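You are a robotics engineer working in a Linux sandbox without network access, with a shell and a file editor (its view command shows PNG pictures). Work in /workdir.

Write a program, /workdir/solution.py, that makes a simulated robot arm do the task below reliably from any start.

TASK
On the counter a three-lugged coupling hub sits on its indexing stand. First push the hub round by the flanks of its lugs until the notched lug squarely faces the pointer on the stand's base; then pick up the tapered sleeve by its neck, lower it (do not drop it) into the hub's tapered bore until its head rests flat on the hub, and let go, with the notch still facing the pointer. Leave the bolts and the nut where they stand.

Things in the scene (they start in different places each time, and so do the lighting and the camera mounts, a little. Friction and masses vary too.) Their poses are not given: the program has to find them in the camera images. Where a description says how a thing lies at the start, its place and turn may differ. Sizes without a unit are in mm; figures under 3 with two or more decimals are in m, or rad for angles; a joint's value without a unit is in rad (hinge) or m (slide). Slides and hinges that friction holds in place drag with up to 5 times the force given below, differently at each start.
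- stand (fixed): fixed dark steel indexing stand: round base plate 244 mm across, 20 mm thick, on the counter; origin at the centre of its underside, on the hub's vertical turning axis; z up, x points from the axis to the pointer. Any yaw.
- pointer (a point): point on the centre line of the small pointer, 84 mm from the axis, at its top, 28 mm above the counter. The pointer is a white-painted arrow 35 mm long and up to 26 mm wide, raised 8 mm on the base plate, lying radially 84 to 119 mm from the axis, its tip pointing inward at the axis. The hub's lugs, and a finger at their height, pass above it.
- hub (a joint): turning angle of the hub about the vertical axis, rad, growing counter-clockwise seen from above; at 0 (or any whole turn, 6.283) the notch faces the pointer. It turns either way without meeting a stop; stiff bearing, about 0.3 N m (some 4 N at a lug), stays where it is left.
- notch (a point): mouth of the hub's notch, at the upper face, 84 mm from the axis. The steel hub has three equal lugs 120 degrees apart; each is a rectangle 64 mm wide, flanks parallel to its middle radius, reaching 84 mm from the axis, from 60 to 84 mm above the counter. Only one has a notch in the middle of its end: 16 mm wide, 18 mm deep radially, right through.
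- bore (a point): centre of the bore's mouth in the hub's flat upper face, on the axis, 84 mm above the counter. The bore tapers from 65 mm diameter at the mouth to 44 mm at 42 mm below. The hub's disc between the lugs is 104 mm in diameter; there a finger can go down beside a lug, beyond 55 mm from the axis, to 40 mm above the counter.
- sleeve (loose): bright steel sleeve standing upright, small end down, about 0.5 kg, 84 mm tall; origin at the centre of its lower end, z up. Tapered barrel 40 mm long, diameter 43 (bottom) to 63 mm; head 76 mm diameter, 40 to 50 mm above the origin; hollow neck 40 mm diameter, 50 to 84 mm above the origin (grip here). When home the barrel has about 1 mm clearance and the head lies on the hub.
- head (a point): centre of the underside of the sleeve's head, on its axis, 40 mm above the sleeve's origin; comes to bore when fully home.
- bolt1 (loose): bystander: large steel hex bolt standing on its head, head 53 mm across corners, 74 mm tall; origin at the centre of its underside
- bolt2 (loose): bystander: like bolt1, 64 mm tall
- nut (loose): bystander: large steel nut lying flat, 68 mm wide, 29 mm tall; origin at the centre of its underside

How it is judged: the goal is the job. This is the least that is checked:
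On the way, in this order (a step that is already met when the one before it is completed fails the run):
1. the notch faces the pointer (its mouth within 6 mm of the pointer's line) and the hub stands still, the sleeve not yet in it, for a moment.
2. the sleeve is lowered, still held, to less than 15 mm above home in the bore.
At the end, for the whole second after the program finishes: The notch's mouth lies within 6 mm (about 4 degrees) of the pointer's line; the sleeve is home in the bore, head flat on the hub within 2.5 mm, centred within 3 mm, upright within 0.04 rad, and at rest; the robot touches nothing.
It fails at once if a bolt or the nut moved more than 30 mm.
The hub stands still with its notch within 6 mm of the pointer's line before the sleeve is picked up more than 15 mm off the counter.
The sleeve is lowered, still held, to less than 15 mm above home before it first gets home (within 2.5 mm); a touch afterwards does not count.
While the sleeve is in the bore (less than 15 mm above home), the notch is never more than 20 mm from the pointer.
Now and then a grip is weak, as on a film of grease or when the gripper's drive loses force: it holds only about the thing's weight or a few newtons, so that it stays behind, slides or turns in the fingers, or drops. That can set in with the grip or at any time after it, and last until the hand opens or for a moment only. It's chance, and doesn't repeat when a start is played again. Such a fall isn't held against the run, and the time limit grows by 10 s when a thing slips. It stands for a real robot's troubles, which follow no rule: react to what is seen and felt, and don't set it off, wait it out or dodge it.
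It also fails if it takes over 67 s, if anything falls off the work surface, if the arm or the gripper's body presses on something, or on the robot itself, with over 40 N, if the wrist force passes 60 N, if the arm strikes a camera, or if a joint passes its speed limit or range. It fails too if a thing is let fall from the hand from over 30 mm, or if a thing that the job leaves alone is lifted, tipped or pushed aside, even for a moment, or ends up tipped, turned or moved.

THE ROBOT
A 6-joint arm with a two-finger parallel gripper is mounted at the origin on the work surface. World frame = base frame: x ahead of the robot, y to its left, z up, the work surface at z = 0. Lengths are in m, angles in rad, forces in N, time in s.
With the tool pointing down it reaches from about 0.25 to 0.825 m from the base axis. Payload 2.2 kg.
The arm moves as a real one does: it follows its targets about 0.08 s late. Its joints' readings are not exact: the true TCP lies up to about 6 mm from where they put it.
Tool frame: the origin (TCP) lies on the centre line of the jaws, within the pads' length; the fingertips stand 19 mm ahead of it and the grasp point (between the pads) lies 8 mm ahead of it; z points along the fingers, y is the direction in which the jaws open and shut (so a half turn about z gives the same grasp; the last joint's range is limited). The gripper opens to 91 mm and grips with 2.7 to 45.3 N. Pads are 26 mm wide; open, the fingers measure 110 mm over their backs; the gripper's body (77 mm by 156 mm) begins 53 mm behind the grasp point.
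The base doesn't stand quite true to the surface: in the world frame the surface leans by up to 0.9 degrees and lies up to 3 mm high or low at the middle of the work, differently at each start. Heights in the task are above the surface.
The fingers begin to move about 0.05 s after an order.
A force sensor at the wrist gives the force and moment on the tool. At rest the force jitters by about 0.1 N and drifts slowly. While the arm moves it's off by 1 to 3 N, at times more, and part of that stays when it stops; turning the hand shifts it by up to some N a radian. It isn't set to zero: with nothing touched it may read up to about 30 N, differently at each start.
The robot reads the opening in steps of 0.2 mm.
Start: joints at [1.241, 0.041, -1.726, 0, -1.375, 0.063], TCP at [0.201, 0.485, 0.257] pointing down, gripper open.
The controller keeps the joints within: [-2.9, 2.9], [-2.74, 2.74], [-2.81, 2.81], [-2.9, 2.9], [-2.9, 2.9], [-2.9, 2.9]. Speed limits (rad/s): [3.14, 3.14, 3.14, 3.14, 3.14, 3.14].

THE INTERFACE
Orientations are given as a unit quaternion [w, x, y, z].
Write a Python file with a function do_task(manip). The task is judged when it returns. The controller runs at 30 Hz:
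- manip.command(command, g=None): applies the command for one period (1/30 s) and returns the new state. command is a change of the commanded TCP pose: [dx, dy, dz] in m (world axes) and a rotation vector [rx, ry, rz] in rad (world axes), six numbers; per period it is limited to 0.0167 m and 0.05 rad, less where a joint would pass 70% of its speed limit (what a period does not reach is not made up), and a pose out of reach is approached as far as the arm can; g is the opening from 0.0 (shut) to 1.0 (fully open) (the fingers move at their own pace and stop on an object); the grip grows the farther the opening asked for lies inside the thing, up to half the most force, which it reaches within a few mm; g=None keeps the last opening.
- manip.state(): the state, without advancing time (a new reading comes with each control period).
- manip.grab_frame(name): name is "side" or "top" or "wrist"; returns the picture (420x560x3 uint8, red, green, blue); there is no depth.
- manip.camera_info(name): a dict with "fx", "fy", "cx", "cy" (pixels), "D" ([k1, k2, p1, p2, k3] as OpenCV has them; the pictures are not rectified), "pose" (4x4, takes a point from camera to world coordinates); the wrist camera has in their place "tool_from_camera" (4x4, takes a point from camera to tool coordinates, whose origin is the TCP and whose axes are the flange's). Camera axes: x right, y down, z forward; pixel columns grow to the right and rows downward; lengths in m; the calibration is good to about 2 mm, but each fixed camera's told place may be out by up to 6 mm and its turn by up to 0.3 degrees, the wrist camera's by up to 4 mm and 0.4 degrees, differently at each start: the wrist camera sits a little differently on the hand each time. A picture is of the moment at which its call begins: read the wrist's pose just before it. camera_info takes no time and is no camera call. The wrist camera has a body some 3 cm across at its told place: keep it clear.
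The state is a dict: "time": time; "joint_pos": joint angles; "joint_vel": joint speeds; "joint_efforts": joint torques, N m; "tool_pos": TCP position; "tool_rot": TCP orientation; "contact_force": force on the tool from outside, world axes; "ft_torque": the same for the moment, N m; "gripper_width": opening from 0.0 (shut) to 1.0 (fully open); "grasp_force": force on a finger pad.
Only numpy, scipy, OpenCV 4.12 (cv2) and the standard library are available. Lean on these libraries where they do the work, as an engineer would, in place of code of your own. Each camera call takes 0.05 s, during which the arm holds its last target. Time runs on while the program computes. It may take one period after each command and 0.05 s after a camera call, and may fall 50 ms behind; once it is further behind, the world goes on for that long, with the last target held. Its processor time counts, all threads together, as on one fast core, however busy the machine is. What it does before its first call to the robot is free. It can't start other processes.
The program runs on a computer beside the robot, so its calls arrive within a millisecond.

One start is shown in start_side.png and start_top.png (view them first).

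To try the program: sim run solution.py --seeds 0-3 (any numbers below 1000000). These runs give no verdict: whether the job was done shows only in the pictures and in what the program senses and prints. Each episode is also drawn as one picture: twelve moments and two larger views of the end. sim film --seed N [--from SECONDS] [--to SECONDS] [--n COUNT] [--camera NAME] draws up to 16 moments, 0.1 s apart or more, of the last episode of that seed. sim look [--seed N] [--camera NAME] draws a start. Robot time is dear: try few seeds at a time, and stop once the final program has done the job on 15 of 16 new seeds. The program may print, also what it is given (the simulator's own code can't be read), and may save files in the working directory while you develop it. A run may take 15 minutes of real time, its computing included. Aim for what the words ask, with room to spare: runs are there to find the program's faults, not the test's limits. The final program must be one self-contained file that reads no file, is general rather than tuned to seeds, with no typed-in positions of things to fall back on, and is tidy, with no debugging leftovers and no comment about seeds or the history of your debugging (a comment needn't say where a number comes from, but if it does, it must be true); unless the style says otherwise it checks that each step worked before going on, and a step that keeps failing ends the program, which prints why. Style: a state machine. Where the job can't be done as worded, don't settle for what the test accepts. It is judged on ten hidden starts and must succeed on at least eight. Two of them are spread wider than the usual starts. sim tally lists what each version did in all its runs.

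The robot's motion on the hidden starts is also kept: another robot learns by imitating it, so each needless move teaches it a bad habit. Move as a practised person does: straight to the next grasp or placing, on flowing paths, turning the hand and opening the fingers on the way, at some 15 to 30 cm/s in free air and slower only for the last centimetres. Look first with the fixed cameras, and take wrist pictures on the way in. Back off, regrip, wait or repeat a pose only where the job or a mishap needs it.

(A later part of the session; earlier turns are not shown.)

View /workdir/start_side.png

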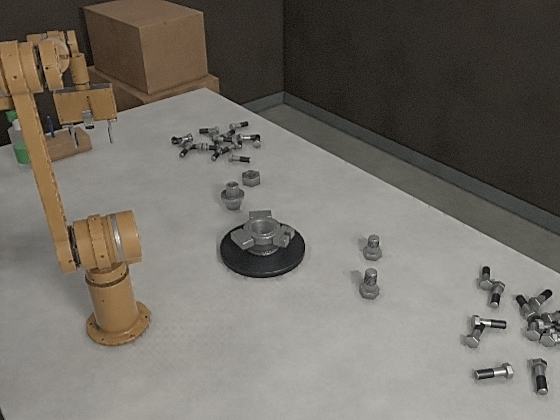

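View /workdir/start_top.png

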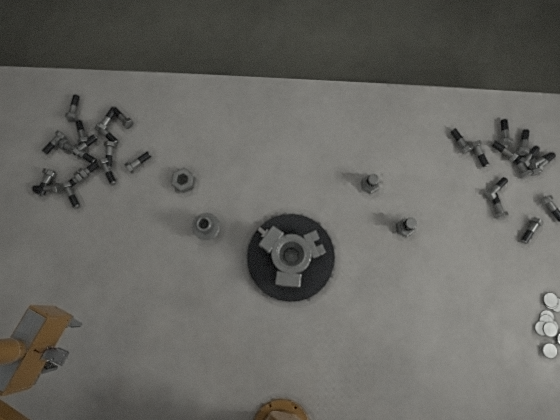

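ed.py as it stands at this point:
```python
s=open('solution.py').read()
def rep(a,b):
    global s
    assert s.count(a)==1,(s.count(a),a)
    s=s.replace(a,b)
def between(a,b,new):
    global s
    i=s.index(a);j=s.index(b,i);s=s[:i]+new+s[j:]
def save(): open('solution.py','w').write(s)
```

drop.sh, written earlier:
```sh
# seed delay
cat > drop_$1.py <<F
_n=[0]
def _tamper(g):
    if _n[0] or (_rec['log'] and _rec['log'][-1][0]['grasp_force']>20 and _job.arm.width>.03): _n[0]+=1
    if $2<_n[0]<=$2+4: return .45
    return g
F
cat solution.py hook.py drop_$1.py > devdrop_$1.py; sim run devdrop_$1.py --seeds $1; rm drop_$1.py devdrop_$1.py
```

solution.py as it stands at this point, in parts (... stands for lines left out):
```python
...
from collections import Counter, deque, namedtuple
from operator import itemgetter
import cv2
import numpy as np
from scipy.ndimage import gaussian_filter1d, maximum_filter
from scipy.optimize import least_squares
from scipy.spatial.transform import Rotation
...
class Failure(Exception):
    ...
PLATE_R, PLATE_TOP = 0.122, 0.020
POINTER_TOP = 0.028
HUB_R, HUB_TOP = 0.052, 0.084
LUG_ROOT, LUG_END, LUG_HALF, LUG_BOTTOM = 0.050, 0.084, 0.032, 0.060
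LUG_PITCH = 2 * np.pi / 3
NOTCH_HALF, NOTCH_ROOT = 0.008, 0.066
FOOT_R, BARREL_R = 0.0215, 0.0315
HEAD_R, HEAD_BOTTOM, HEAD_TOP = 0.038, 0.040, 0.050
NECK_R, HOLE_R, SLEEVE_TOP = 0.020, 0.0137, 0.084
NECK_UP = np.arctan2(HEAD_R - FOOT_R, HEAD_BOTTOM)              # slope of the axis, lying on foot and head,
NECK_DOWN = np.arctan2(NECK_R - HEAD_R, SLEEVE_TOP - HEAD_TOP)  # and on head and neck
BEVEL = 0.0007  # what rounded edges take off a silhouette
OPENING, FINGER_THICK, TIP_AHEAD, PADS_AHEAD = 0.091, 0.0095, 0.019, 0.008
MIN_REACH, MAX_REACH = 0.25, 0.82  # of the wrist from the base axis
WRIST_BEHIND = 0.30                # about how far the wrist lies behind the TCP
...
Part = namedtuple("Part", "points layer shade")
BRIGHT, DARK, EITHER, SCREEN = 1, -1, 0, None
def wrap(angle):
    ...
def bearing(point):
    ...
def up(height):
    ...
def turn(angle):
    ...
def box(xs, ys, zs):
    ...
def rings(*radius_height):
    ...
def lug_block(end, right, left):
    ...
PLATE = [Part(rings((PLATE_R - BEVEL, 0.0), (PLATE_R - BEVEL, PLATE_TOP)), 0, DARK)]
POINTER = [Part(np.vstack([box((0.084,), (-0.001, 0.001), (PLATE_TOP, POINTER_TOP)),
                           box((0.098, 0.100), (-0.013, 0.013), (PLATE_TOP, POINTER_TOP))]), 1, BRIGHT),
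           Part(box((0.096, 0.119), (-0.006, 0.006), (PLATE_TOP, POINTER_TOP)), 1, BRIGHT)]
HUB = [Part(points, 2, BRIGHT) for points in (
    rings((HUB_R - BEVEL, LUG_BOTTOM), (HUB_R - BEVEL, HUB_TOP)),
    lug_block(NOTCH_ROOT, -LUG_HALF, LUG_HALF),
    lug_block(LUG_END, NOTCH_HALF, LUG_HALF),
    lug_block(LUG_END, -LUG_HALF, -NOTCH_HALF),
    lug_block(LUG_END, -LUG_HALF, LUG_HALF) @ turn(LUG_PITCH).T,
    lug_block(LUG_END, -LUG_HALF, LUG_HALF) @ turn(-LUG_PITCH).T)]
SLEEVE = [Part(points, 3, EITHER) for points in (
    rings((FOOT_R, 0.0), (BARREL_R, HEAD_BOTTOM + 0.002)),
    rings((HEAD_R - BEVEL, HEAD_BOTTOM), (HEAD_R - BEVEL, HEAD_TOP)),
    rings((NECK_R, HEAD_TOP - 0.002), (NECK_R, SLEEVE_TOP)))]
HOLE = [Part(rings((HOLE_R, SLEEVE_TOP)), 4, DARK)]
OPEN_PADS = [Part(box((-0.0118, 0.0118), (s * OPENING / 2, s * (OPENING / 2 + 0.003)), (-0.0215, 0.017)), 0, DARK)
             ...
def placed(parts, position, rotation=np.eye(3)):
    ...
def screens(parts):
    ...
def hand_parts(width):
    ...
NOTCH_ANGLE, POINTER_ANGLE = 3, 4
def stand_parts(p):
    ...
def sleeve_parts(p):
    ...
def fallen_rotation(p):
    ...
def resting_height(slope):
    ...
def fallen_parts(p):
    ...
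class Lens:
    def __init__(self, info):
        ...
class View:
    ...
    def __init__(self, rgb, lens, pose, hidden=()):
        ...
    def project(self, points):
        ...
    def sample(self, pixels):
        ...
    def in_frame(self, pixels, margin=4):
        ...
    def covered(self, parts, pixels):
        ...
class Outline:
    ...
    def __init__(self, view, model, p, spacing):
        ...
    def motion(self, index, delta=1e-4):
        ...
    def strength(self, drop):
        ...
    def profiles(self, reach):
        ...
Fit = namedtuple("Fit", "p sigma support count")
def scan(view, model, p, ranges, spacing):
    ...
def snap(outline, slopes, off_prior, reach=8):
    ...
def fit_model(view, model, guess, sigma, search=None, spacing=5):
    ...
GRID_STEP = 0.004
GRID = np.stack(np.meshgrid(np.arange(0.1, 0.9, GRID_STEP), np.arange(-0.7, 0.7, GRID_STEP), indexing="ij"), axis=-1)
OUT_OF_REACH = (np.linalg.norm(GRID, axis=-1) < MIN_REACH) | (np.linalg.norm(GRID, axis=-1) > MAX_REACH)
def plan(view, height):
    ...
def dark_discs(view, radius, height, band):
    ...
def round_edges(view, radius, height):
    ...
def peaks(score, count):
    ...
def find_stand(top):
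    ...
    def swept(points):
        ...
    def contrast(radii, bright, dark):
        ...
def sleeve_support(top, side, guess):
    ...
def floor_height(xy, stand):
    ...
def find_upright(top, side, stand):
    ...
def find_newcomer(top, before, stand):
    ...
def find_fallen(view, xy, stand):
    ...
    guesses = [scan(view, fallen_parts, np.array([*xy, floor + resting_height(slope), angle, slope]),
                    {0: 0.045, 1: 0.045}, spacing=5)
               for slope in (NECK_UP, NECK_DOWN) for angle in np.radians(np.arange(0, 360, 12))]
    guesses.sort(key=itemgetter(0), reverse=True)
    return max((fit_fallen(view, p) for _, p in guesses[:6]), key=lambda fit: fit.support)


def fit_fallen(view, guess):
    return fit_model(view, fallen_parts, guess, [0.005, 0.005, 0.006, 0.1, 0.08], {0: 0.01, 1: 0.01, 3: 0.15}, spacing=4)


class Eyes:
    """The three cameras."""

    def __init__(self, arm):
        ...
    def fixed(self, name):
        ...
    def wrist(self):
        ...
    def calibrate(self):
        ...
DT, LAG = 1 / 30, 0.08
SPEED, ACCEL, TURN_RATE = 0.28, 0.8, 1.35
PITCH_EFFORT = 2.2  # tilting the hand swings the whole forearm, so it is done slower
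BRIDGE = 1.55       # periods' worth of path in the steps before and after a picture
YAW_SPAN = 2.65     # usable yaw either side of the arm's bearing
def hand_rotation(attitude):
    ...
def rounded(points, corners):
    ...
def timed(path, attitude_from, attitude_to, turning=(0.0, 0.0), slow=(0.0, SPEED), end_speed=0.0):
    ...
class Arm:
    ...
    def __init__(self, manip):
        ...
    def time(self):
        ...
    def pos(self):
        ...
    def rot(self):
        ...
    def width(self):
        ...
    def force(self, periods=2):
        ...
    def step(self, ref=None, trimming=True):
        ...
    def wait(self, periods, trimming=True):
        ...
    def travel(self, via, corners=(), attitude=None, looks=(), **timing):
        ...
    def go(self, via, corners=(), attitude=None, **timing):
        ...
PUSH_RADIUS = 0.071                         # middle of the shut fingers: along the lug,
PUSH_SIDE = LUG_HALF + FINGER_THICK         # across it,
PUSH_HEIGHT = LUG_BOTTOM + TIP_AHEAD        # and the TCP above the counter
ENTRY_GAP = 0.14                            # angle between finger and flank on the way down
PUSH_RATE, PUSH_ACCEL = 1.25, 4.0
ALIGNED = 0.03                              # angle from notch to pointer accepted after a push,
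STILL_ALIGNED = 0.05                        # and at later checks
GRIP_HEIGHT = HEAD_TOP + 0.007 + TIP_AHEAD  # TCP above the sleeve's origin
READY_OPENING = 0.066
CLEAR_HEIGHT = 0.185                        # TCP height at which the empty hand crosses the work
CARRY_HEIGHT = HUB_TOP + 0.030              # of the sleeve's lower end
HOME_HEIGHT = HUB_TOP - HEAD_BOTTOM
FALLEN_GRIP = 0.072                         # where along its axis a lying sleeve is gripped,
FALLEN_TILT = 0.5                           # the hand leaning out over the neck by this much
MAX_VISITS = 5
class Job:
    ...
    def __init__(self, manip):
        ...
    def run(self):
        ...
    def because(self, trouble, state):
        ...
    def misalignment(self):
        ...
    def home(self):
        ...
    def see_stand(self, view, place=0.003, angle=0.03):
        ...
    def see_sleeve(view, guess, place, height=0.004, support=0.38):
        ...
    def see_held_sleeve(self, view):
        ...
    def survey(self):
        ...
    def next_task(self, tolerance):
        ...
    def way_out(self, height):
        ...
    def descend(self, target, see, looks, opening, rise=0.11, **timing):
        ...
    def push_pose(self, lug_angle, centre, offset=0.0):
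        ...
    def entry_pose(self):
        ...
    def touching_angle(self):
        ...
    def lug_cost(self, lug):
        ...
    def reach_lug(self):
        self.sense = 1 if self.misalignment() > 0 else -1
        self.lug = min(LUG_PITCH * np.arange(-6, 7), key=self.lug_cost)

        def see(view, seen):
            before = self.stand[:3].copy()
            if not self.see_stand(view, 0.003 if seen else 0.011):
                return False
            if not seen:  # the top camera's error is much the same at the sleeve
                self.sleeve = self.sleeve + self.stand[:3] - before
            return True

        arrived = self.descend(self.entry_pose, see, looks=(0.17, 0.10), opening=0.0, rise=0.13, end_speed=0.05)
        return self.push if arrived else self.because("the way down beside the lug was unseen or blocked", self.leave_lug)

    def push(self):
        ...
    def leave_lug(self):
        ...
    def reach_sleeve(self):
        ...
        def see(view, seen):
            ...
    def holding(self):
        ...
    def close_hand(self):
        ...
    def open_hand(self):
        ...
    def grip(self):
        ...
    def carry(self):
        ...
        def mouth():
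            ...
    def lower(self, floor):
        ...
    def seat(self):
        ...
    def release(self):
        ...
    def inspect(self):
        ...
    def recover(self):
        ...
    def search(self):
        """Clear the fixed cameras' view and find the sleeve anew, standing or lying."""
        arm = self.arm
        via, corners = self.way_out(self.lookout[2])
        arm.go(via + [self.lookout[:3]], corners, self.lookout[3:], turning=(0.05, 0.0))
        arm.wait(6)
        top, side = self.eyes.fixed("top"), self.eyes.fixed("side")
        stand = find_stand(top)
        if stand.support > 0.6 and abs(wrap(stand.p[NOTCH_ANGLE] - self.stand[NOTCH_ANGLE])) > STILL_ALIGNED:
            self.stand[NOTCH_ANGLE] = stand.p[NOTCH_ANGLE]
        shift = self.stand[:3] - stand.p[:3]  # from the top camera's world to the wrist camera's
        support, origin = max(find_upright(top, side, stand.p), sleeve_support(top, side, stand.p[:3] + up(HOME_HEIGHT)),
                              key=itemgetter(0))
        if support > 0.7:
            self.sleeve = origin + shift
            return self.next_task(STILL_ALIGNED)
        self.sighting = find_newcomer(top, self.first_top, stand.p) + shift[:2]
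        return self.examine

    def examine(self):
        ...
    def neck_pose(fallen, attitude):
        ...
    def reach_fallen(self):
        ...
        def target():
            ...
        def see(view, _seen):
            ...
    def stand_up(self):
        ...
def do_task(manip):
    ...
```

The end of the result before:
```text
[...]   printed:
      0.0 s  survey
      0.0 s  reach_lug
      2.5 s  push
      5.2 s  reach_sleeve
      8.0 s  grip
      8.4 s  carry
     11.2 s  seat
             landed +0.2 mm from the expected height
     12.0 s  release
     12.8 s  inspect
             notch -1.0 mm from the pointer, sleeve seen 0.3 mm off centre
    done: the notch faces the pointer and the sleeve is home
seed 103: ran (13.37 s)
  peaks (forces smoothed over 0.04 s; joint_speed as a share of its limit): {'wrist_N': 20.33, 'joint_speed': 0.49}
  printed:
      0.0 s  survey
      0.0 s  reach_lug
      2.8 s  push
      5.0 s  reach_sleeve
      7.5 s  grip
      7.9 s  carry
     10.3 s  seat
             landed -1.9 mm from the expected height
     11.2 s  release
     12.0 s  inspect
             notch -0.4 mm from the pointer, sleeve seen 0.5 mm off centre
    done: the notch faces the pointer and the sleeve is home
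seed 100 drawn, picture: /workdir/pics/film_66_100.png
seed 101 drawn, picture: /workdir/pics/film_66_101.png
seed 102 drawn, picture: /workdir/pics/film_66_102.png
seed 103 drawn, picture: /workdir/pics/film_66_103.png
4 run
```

```bash
cd /workdir; python3 - <<'E'
from ed import *
rep("[0.005, 0.005, 0.006, 0.1, 0.08], {0: 0.01, 1: 0.01, 3: 0.15}, spacing=4)","[0.005, 0.005, 0.006, 0.1, 0.08],\n                     {0: 0.01, 1: 0.01, 3: 0.15}, spacing=4)")
rep('def fit_fallen(view, guess):\n','def fit_fallen(view, guess):\n    """Refine the pose of a lying sleeve."""\n')
rep('"the way down beside the lug was unseen or blocked"','"the lug was unseen or the way to it blocked"')
rep('''        support, origin = max(find_upright(top, side, stand.p), sleeve_support(top, side, stand.p[:3] + up(HOME_HEIGHT)),
                              key=itemgetter(0))''','''        in_bore = sleeve_support(top, side, stand.p[:3] + up(HOME_HEIGHT))
        support, origin = max(find_upright(top, side, stand.p), in_bore, key=itemgetter(0))''')
save()
E
sed -n '/^class Job/,$p' solution.py; sh drop.sh 12 42 & sh drop.sh 13 33 & wait
```

```text
class Job:
    """Each state is a method that does one step, checks it and returns the next state."""

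    def __init__(self, manip):
        self.arm = Arm(manip)
        self.eyes = Eyes(self.arm)
        self.lookout = self.arm.ref.copy()  # a pose that leaves the fixed cameras a clear view
        self.first_top = None               # the top view from before anything was moved
        self.stand = None                   # as in stand_parts
        self.pointer_sigma = None
        self.lug = 0.0                      # the pushed lug's angle, less the notch's
        self.sense = 1                      # +1 to push counter-clockwise
        self.beside_lug = False
        self.sleeve = None                  # origin of the upright sleeve where it last rested
        self.free_spot = None               # where it stood at first
        self.sighting = None                # roughly where a dropped sleeve lies
        self.fallen = None                  # its pose, as in fallen_parts
        self.hang = None                    # from the TCP to the held sleeve's origin
        self.seated = False
        self.trouble = "none"

    def run(self):
        state, visits = self.survey, Counter()
        while state:
            visits[state] += 1
            if visits[state] > MAX_VISITS:
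                raise Failure(f"step '{state.__name__}' was tried {MAX_VISITS} times; last trouble: {self.trouble}")
            print(f"{self.arm.time:5.1f} s  {state.__name__}")
            state = state()

    def because(self, trouble, state):
        """Report what went wrong and go on with the state that deals with it."""
        self.trouble = trouble
        print(f"         {trouble}")
        return state

    # ---------------------------------------------------------------- looking

    def misalignment(self):
        """The turn that would bring the notch to the pointer."""
        return wrap(self.stand[POINTER_ANGLE] - self.stand[NOTCH_ANGLE])

    def home(self):
        return self.stand[:3] + up(HOME_HEIGHT)

    def see_stand(self, view, place=0.003, angle=0.03):
        """Update the stand from a wrist view, its place and the hub's angle being known to about this much."""
        sigma = [place, place, place, angle, self.pointer_sigma, 0.006, 0.006]
        search = {0: 2.2 * place, 1: 2.2 * place, NOTCH_ANGLE: 1.5 * angle}
        if self.seated:
            view.hidden += screens(sleeve_parts(self.home()))
        fit = fit_model(view, stand_parts, self.stand, sigma, search)
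        if fit.support < 0.4 or fit.count < 35:
            return False
        self.stand, self.pointer_sigma = fit.p.copy(), max(fit.sigma[POINTER_ANGLE], 0.004)
        return True

    @staticmethod
    def see_sleeve(view, guess, place, height=0.004, support=0.38):
        """The upright sleeve's origin from a wrist view, or None if it is not near the guess."""
        fit = fit_model(view, sleeve_parts, guess, [place, place, height],
                        {0: 2.5 * place, 1: 2.5 * place, 2: 2 * height}, spacing=3)
        return fit.p if fit.support > support and fit.count > 25 else None

    def see_held_sleeve(self, view):
        """Measure how the sleeve hangs, in case it has slid down in the fingers."""
        found = self.see_sleeve(view, self.arm.pos + self.hang - up(0.010), 0.0015, 0.008)
        if found is not None:
            self.hang = found - self.arm.pos

    def survey(self):
        self.first_top, side = self.eyes.fixed("top"), self.eyes.fixed("side")
        fit = find_stand(self.first_top)
        if fit.support < 0.6:
            return self.because("the top camera cannot make out the stand", self.survey)
        self.stand, self.pointer_sigma = fit.p.copy(), fit.sigma[POINTER_ANGLE]
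        support, self.sleeve = find_upright(self.first_top, side, self.stand)
        if support < 0.6:
            return self.because("the fixed cameras cannot make out the sleeve", self.survey)
        self.free_spot = self.sleeve
        self.eyes.calibrate()
        return self.next_task(ALIGNED)

    def next_task(self, tolerance):
        if abs(self.misalignment()) > tolerance:
            return self.reach_lug
        return None if self.seated else self.reach_sleeve

    # ---------------------------------------------------------------- moving

    def way_out(self, height):
        """Points and corners that lead the empty hand up to a height, first easing it off a lug's flank."""
        start, via, corners = self.arm.ref[:3], [], []
        if self.beside_lug:
            start = self.arm.pos + turn(self.arm.ref[3]) @ [0, 0.008 * self.sense, 0.006]
            via, corners, self.beside_lug = [start], [(0.008, 0.01)], False
        if start[2] < height - 0.035:
            via, corners = via + [np.r_[start[:2], height]], corners + [(0.06, 0.12)]
        return via, corners

    def descend(self, target, see, looks, opening, rise=0.11, **timing):
        """Bring the empty hand over and down to the pose target(), which see(view, seen) refines on the way.

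        True if the thing was seen and nothing was in the way.
        """
        arm, goal = self.arm, target()
        above = goal[:3] - rise * hand_rotation(goal[3:]).apply([0, 0, 1])
        via, corners = self.way_out(max(CLEAR_HEIGHT, above[2]))
        seen, free, in_gap = False, arm.force(), True
        for left, look in arm.travel(via + [above, goal[:3]], corners + [(0.13, rise - 0.045)], goal[3:], looks,
                                     turning=(0.05 if via else 0.0, 0.06), slow=(0.03, 0.11), **timing):
            in_gap &= arm.pos[2] < HUB_TOP + TIP_AHEAD + 0.012
            if not in_gap:
                arm.opening = opening
            if look:
                seen |= see(self.eyes.wrist(), seen)
                arm.aim = target() - goal
            if left > 0.05:
                free = arm.force(6)
            elif not seen or np.linalg.norm(arm.force() - free) > 12:
                return False
        return True

    # ---------------------------------------------------------------- turning the hub

    def push_pose(self, lug_angle, centre, offset=0.0):
        """The shut fingers flat against the trailing flank of a lug, the camera over the hub."""
        local = np.array([PUSH_RADIUS, -self.sense * PUSH_SIDE, PUSH_HEIGHT]) + offset
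        return np.r_[centre + turn(lug_angle) @ local, lug_angle - np.pi, 0.0]

    def entry_pose(self):
        return self.push_pose(self.stand[NOTCH_ANGLE] + self.lug - self.sense * ENTRY_GAP, self.stand[:3])

    def touching_angle(self):
        """The lug's angle if its flank touches the fingers where they are measured to be."""
        nominal = self.arm.ref[3] + np.pi
        spoke = (self.arm.pos - self.stand[:3])[:2]
        angle = bearing(spoke) + self.sense * np.arcsin(min(1.0, PUSH_SIDE / np.linalg.norm(spoke)))
        return nominal + wrap(angle - nominal)

    def lug_cost(self, lug):
        """How awkward the whole turn would be if this lug were pushed."""
        start = self.stand[NOTCH_ANGLE] + lug
        angles = np.linspace(start - self.sense * ENTRY_GAP, start + self.misalignment(), 5)
        poses = [self.push_pose(angle, self.stand[:3]) for angle in angles]
        twist = max(abs(pose[3] - bearing(pose)) for pose in poses)
        reach = max(np.hypot(*pose[:2]) for pose in poses)
        return (twist + 0.5 * abs(poses[0][3] - self.arm.ref[3])
                + 50 * max(0, twist - YAW_SPAN) + 100 * max(0, reach - 0.78))

    def reach_lug(self):
        self.sense = 1 if self.misalignment() > 0 else -1
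        self.lug = min(LUG_PITCH * np.arange(-6, 7), key=self.lug_cost)

        def see(view, seen):
            before = self.stand[:3].copy()
            if not self.see_stand(view, 0.003 if seen else 0.011):
                return False
            if not seen:  # the top camera's error is much the same at the sleeve
                self.sleeve = self.sleeve + self.stand[:3] - before
            return True

        arrived = self.descend(self.entry_pose, see, looks=(0.17, 0.10), opening=0.0, rise=0.13, end_speed=0.05)
        return self.push if arrived else self.because("the lug was unseen or the way to it blocked", self.leave_lug)

    def push(self):
        """Sweep the fingers round the axis, measuring on the way how the hub lies against them."""
        arm, sense, self.beside_lug = self.arm, self.sense, True
        needed = (sense * self.misalignment() + 0.5) % (2 * np.pi) - 0.5
        self.stand[POINTER_ANGLE] = self.stand[NOTCH_ANGLE] + sense * needed
        looks = [way for way in (0.5, 0.2, 0.07) if way < needed - 0.05]
        angle, centre, free = arm.ref[3] + np.pi, self.stand[:3].copy(), arm.force(4)
        ordered = deque([angle] * 3, maxlen=3)
        rate = 0.0
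        lead = 0.0          # how far the lug is seen to be ahead of touching_angle
        press = 0.0         # how far the hand's target leads it, to overcome the bearing's drag
        give = np.zeros(3)  # how far the target yields to rubbing along the flank (lug axes)
        for _ in range(round(8 / DT)):
            load = (arm.force() - free) @ turn(angle)
            if np.linalg.norm(load) > 42:
                break
            goal = self.stand[POINTER_ANGLE] + self.lug
            to_order = max(0.0, sense * (goal - angle))
            rate = min(rate + PUSH_ACCEL * DT, PUSH_RATE, 0.1 + 4 * to_order, to_order / DT)
            angle += sense * rate * DT
            behind = sense * (ordered[0] - self.touching_angle() - lead) * PUSH_RADIUS
            press += 0.15 * np.clip(behind, -0.005, 0.005)
            ordered.append(angle)
            centre += 0.1 * (self.stand[:3] - centre)
            give = np.clip(0.98 * give + 0.0001 * (load - np.clip(load, -3, 3)), -0.008, 0.008) * [1, 0, 1]
            arm.step(self.push_pose(angle, centre, give + [0, sense * press, 0]), trimming=np.linalg.norm(load) < 4)

            left = sense * (goal - self.touching_angle() - lead)
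            arrived = left < 0.008
            if arrived:
                arm.wait(2, trimming=False)
            self.stand[NOTCH_ANGLE] = self.touching_angle() + lead - self.lug
            if arrived or (looks and left < looks[0]):
                looks = looks[1:]
                seen = self.see_stand(self.eyes.wrist())
                lead = self.stand[NOTCH_ANGLE] + self.lug - self.touching_angle()
                if arrived and sense * self.misalignment() < ALIGNED / 2:
                    if seen and abs(self.misalignment()) < ALIGNED and not self.seated:
                        return self.reach_sleeve
                    break
        return self.because("the push needs checking from above", self.leave_lug)

    def leave_lug(self):
        """Rise clear and take a fresh look at the hub."""
        via, corners = self.way_out(CLEAR_HEIGHT + 0.02)
        if via:
            self.arm.go(via, corners[:-1])
        self.arm.wait(3)
        view = self.eyes.wrist()
        if not (self.see_stand(view, angle=0.12) or self.see_stand(view, place=0.012)):
            raise Failure("the wrist camera cannot make out the hub")
        return self.next_task(ALIGNED)

    # ---------------------------------------------------------------- fitting the sleeve

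    def reach_sleeve(self):
        bearings = bearing(self.sleeve), bearing(self.stand)
        yaw = np.clip(self.arm.ref[3], max(bearings) - YAW_SPAN, min(bearings) + YAW_SPAN)

        def see(view, seen):
            found = self.see_sleeve(view, self.sleeve, 0.003 if seen else 0.008)
            if found is not None:
                self.sleeve = found
            return found is not None

        arrived = self.descend(lambda: np.r_[self.sleeve + up(GRIP_HEIGHT), yaw, 0.0], see,
                               looks=(0.115, 0.07), opening=READY_OPENING)
        return self.grip if arrived else self.because("the sleeve was unseen or the way to it blocked", self.recover)

    def holding(self):
        return -0.003 < self.arm.width - 2 * NECK_R < 0.004

    def close_hand(self):
        """Close on the neck; true if the fingers stopped at its width."""
        arm = self.arm
        arm.opening = 2 * NECK_R - 0.010
        for _ in range(24):
            before = arm.width
            arm.step()
            if before < READY_OPENING - 0.01 and abs(arm.width - before) < 0.0005:
                break
        return self.holding()

    def open_hand(self):
        """Take the pressure off and open until the fingers are clear of the neck."""
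        arm = self.arm
        arm.opening = READY_OPENING
        eased = np.r_[arm.ref[:2], max(arm.ref[2], arm.pos[2] - arm.trim[2]), arm.ref[3:]]
        for _ in range(30):
            arm.step(eased, trimming=False)
            if arm.width > 2 * NECK_R + 0.010:
                return
        raise Failure("the hand does not open")

    def grip(self):
        if not self.close_hand():
            return self.because("the fingers missed the neck", self.recover)
        self.hang = self.sleeve - self.arm.pos
        return self.carry

    def carry(self):
        """Lift the sleeve over whatever stands between and bring its foot into the bore's mouth."""
        arm = self.arm
        height = self.stand[2] + CARRY_HEIGHT - self.hang[2]

        def mouth():
            return self.stand[:3] + up(HUB_TOP - 0.010) - self.hang

        goal = mouth()
        via = [np.r_[arm.ref[:2], height], np.r_[goal[:2], height], goal]
        for left, look in arm.travel(via, [(0.05, 0.07), (0.06, 0.028)], looks=(0.125, 0.06),
                                     slow=(0.02, 0.07), end_speed=0.06):
            if not self.holding():
                return self.because("the sleeve slipped out on the way", self.recover)
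            if look:
                view = self.eyes.wrist()
                if left > 0.08:
                    self.see_held_sleeve(view)
                else:
                    view.hidden += screens(sleeve_parts(arm.pos + self.hang))
                    self.see_stand(view)
                arm.aim = np.r_[mouth() - goal, 0, 0]
        return self.seat

    def lower(self, floor):
        """Lower the held sleeve until something carries it, giving way sideways.

        Returns how far above `floor`, the TCP height at which that is expected, it stopped.
        """
        arm = self.arm
        free, ref = arm.force(6), arm.ref.copy()
        for _ in range(round(4 / DT)):
            load, gap = arm.force() - free, arm.pos[2] - floor
            if load[2] > (7 if gap < 0.003 else 14) or gap < -0.008 or not self.holding():
                break
            sideways = np.linalg.norm(load[:2])
            ref[:2] += 0.00006 * np.clip(sideways - 2.5, 0, 8) * load[:2] / (sideways + 1e-9)
            ref[2] -= np.clip(6 * (ref[2] - floor), 0.018, 0.06) * DT
            arm.step(ref, trimming=gap > 0.008 and load[2] < 3)
        return gap

    def seat(self):
        gap = self.lower(self.home()[2] - self.hang[2])
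        if not self.holding():
            return self.because("the sleeve slipped out over the bore", self.recover)
        if gap > 0.006:
            self.see_held_sleeve(self.eyes.wrist())
            if (self.arm.pos + self.hang - self.home())[2] > 0.006:
                return self.because("the sleeve stopped short of home", self.carry)
        print(f"         landed {1000 * gap:+.1f} mm from the expected height")
        return self.release

    def release(self):
        self.open_hand()
        self.arm.go([self.arm.ref[:3] + up(0.075)])
        return self.inspect

    def inspect(self):
        """Check that the sleeve is home and the notch still at the pointer."""
        view = self.eyes.wrist()
        found = self.see_sleeve(view, self.home(), 0.003, height=0.001)  # if it stood high, it would seem off centre
        if found is None:
            return self.because("the sleeve is not to be seen in the bore", self.recover)
        self.seated = True
        if not self.see_stand(view):
            return self.because("the hub is not to be seen", self.leave_lug)
        off = np.linalg.norm(found[:2] - self.stand[:2])
        print(f"         notch {1000 * LUG_END * self.misalignment():+.1f} mm from the pointer, "
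              f"sleeve seen {1000 * off:.1f} mm off centre")
        if off > 0.0045:
            self.sleeve, self.seated = found, False
            return self.because("the sleeve is not home", self.reach_sleeve)
        return self.next_task(STILL_ALIGNED)

    # ---------------------------------------------------------------- mishaps

    def recover(self):
        """The grip failed: look whether the sleeve stands where it was left, or in the bore."""
        arm = self.arm
        self.open_hand()
        spot = min(self.sleeve, self.home(), key=lambda place: np.linalg.norm(place[:2] - arm.pos[:2]))
        if np.linalg.norm(spot[:2] - arm.pos[:2]) > 0.06:
            return self.search
        arm.go([np.r_[arm.ref[:2], max(arm.ref[2], spot[2] + GRIP_HEIGHT + 0.08)]])
        arm.wait(6)
        view = self.eyes.wrist()
        found = self.see_sleeve(view, spot, 0.009, support=0.5)
        if found is None:
            return self.search
        self.sleeve = found
        return self.reach_sleeve

    def search(self):
        """Clear the fixed cameras' view and find the sleeve anew, standing or lying."""
        arm = self.arm
        via, corners = self.way_out(self.lookout[2])
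        arm.go(via + [self.lookout[:3]], corners, self.lookout[3:], turning=(0.05, 0.0))
        arm.wait(6)
        top, side = self.eyes.fixed("top"), self.eyes.fixed("side")
        stand = find_stand(top)
        if stand.support > 0.6 and abs(wrap(stand.p[NOTCH_ANGLE] - self.stand[NOTCH_ANGLE])) > STILL_ALIGNED:
            self.stand[NOTCH_ANGLE] = stand.p[NOTCH_ANGLE]
        shift = self.stand[:3] - stand.p[:3]  # from the top camera's world to the wrist camera's
        in_bore = sleeve_support(top, side, stand.p[:3] + up(HOME_HEIGHT))
        support, origin = max(find_upright(top, side, stand.p), in_bore, key=itemgetter(0))
        if support > 0.7:
            self.sleeve = origin + shift
            return self.next_task(STILL_ALIGNED)
        self.sighting = find_newcomer(top, self.first_top, stand.p) + shift[:2]
        return self.examine

    def examine(self):
        """Find out from close above how the dropped sleeve lies."""
        yaw = bearing(self.sighting)
        self.arm.go([np.r_[self.sighting, 0.21] - turn(yaw) @ [0.04, 0, 0]], attitude=[yaw, 0.0])
        self.arm.wait(3)
        fit = find_fallen(self.eyes.wrist(), self.sighting, self.stand)
        if fit.support < 0.55:
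            return self.because("the dropped sleeve cannot be made out", self.search)
        self.fallen = fit.p
        return self.reach_fallen

    @staticmethod
    def neck_pose(fallen, attitude):
        """The hand's pose with its pads about the neck of a sleeve that lies as given."""
        neck = fallen[:3] + (FALLEN_GRIP - HEAD_BOTTOM) * fallen_rotation(fallen)[:, 2]
        return np.r_[neck - hand_rotation(attitude).apply(up(PADS_AHEAD)), attitude]

    def reach_fallen(self):
        """Grip the neck of the lying sleeve, the jaws square to its axis."""
        facing = wrap(self.fallen[3] - bearing(self.fallen))
        flip = 0.0 if abs(facing) < np.pi / 2 else np.pi
        yaw_offset = bearing(self.fallen) + wrap(facing + flip) - self.fallen[3]

        def target():
            return self.neck_pose(self.fallen, [self.fallen[3] + yaw_offset, FALLEN_TILT * np.cos(flip)])

        def see(view, _seen):
            fit = fit_fallen(view, self.fallen)
            if fit.support > 0.5:
                self.fallen = fit.p
            return fit.support > 0.5

        if self.descend(target, see, looks=(0.10, 0.07), opening=READY_OPENING, rise=0.13):
            if self.close_hand():
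                return self.stand_up
            self.open_hand()
        return self.because("the lying sleeve could not be gripped", self.search)

    def stand_up(self):
        """Swing the sleeve upright and set it down for a square grip; from neck down this takes two goes."""
        arm = self.arm
        slope = np.pi / 2 if self.fallen[4] > 0 else NECK_UP
        spot, lift = np.r_[self.fallen[:2], self.fallen[2] - resting_height(self.fallen[4])], 0.025
        if np.linalg.norm(spot[:2] - self.stand[:2]) < PLATE_R + HEAD_R + 0.01:
            spot, lift = self.free_spot, CARRY_HEIGHT
        after = np.r_[spot + up(resting_height(slope)), self.fallen[3], slope]
        rest = self.neck_pose(after, [arm.ref[3], arm.ref[4] - np.sign(arm.ref[4]) * (slope - self.fallen[4])])
        via = [np.r_[arm.ref[:2], rest[2] + lift], rest[:3] + up(lift), rest[:3] + up(0.012)]
        for _ in arm.travel(via, [(0.03, 0.03), (0.02, 0.01)], rest[3:], turning=(0.02, 0.005), end_speed=0.04):
            if not self.holding():
                self.open_hand()
                return self.because("the sleeve slipped out while being stood up", self.search)
        if self.lower(rest[2]) > 0.015 and self.holding():
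            raise Failure("something is in the way where the sleeve was to be stood up")
        self.open_hand()
        if slope == NECK_UP:
            self.fallen = after
            return self.reach_fallen
        self.sleeve = spot
        return self.next_task(STILL_ALIGNED)


def do_task(manip):
    try:
        Job(manip).run()
        print("done: the notch faces the pointer and the sleeve is home")
    except Failure as failure:
        print(f"stopped: {failure}")
seed 13: ran (27.96 s, 0.29 s of it while the program computed)
  peaks (forces smoothed over 0.04 s; joint_speed as a share of its limit): {'wrist_N': 20.85, 'joint_speed': 0.47}
  printed:
      0.0 s  survey
      0.0 s  reach_lug
      3.2 s  push
      5.1 s  reach_sleeve
      7.5 s  grip
      7.9 s  carry
             the sleeve slipped out on the way
      9.4 s  recover
     10.0 s  search
     12.6 s  examine
     15.7 s  reach_fallen
     18.2 s  stand_up
     20.9 s  reach_sleeve
     22.9 s  grip
     23.3 s  carry
     25.0 s  seat
             landed +0.8 mm from the expected height
     25.8 s  release
     26.6 s  inspect
             notch +0.8 mm from the pointer, sleeve seen 0.7 mm off centre
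    done: the notch faces the pointer and the sleeve is home
    rec 17741668
seed 13 drawn, picture: /workdir/pics/film_67_13.png
1 run
seed 12: ran (35.08 s, 0.3 s of it while the program computed)
  peaks (forces smoothed over 0.04 s; joint_speed as a share of its limit): {'wrist_N': 16.9, 'joint_speed': 0.49}
  printed:
      0.0 s  survey
      0.0 s  reach_lug
      3.0 s  push
      5.8 s  reach_sleeve
      8.8 s  grip
      9.2 s  carry
             the sleeve slipped out on the way
     11.0 s  recover
     11.6 s  search
     14.1 s  examine
     16.8 s  reach_fallen
     19.2 s  stand_up
     22.0 s  reach_fallen
     24.7 s  stand_up
     27.4 s  reach_sleeve
     29.4 s  grip
     29.7 s  carry
     32.2 s  seat
             landed +1.3 mm from the expected height
     32.9 s  release
     33.7 s  inspect
             notch +0.6 mm from the pointer, sleeve seen 0.8 mm off centre
    done: the notch faces the pointer and the sleeve is home
    rec 17756269
seed 12 drawn, picture: /workdir/pics/film_68_12.png
1 run
```

```bash
cd /workdir; python3 - <<'E'
from ed import *
rep("seen = self.see_stand(self.eyes.wrist())","seen = self.see_stand(self.eyes.wrist(), angle=0.03 if lead else 0.05)")
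for name,doc in (("survey(self)","Find the stand, the notch, the pointer and the sleeve with the fixed cameras."),
 ("next_task(self, tolerance)","The state for what is left to do, or None when nothing is."),
 ("reach_lug(self)","Choose the shorter way round and the handiest lug, and bring the shut fingers down beside it."),
 ("reach_sleeve(self)","Bring the open fingers down about the neck, turning the hand only as far as the wrist needs."),
 ("grip(self)","Close on the neck and note how the sleeve hangs."),
 ("seat(self)","Lower the sleeve until its head rests on the hub."),
 ("release(self)","Let go and rise clear.")):
    rep("    def %s:\n"%name,'    def %s:\n        """%s"""\n'%(name,doc))
save()
E
awk 'length>120' solution.py; python3 -m pyflakes solution.py 2>&1 | head; md5sum solution.py
for s in 200-203 204-207; do sim run solution.py --seeds $s | tee -a final.txt | grep -vE ' s  (survey|reach_lug|push|reach_sleeve|grip|carry|seat|release|inspect)$|printed'; done
```

```text
af0c6d0bc9f0a3918cc77336c915bd8f  solution.py
seed 200: ran (14.4 s)
  peaks (forces smoothed over 0.04 s; joint_speed as a share of its limit): {'wrist_N': 17.71, 'joint_speed': 0.47}
             landed +1.7 mm from the expected height
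             notch -0.4 mm from the pointer, sleeve seen 1.5 mm off centre
    done: the notch faces the pointer and the sleeve is home
seed 201: ran (13.47 s)
  peaks (forces smoothed over 0.04 s; joint_speed as a share of its limit): {'wrist_N': 42.28, 'joint_speed': 0.48}
             landed -1.7 mm from the expected height
             notch -0.1 mm from the pointer, sleeve seen 1.1 mm off centre
    done: the notch faces the pointer and the sleeve is home
seed 202: ran (13.17 s)
  peaks (forces smoothed over 0.04 s; joint_speed as a share of its limit): {'wrist_N': 23.23, 'joint_speed': 0.47}
             landed +1.0 mm from the expected height
             notch +1.0 mm from the pointer, sleeve seen 1.4 mm off centre
    done: the notch faces the pointer and the sleeve is home
seed 203: ran (14.57 s)
  peaks (forces smoothed over 0.04 s; joint_speed as a share of its limit): {'wrist_N': 21.57, 'joint_speed': 0.47}
             landed +0.9 mm from the expected height
             notch +0.3 mm from the pointer, sleeve seen 0.4 mm off centre
    done: the notch faces the pointer and the sleeve is home
seed 200 drawn, picture: /workdir/pics/film_72_200.png
seed 201 drawn, picture: /workdir/pics/film_72_201.png
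seed 202 drawn, picture: /workdir/pics/film_72_202.png
seed 203 drawn, picture: /workdir/pics/film_72_203.png
4 run
seed 204: ran (12.87 s)
  peaks (forces smoothed over 0.04 s; joint_speed as a share of its limit): {'wrist_N': 15.87, 'joint_speed': 0.46}
             landed +1.6 mm from the expected height
             notch +0.1 mm from the pointer, sleeve seen 1.1 mm off centre
    done: the notch faces the pointer and the sleeve is home
seed 205: ran (14.13 s)
  peaks (forces smoothed over 0.04 s; joint_speed as a share of its limit): {'wrist_N': 12.03, 'joint_speed': 0.46}
             landed +2.4 mm from the expected height
             notch +0.1 mm from the pointer, sleeve seen 0.9 mm off centre
    done: the notch faces the pointer and the sleeve is home
seed 206: ran (15.72 s)
  peaks (forces smoothed over 0.04 s; joint_speed as a share of its limit): {'wrist_N': 19.86, 'joint_speed': 0.47}
             the sleeve slipped out on the way
      8.0 s  recover
             landed -1.0 mm from the expected height
             notch -0.9 mm from the pointer, sleeve seen 1.1 mm off centre
    done: the notch faces the pointer and the sleeve is home
seed 207: ran (12.93 s)
  peaks (forces smoothed over 0.04 s; joint_speed as a share of its limit): {'wrist_N': 21.97, 'joint_speed': 0.49}
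             landed +1.1 mm from the expected height
             notch +0.4 mm from the pointer, sleeve seen 1.5 mm off centre
    done: the notch faces the pointer and the sleeve is home
seed 204 drawn, picture: /workdir/pics/film_76_204.png
seed 205 drawn, picture: /workdir/pics/film_76_205.png
seed 206 drawn, picture: /workdir/pics/film_76_206.png
seed 207 drawn, picture: /workdir/pics/film_76_207.png
4 run
```

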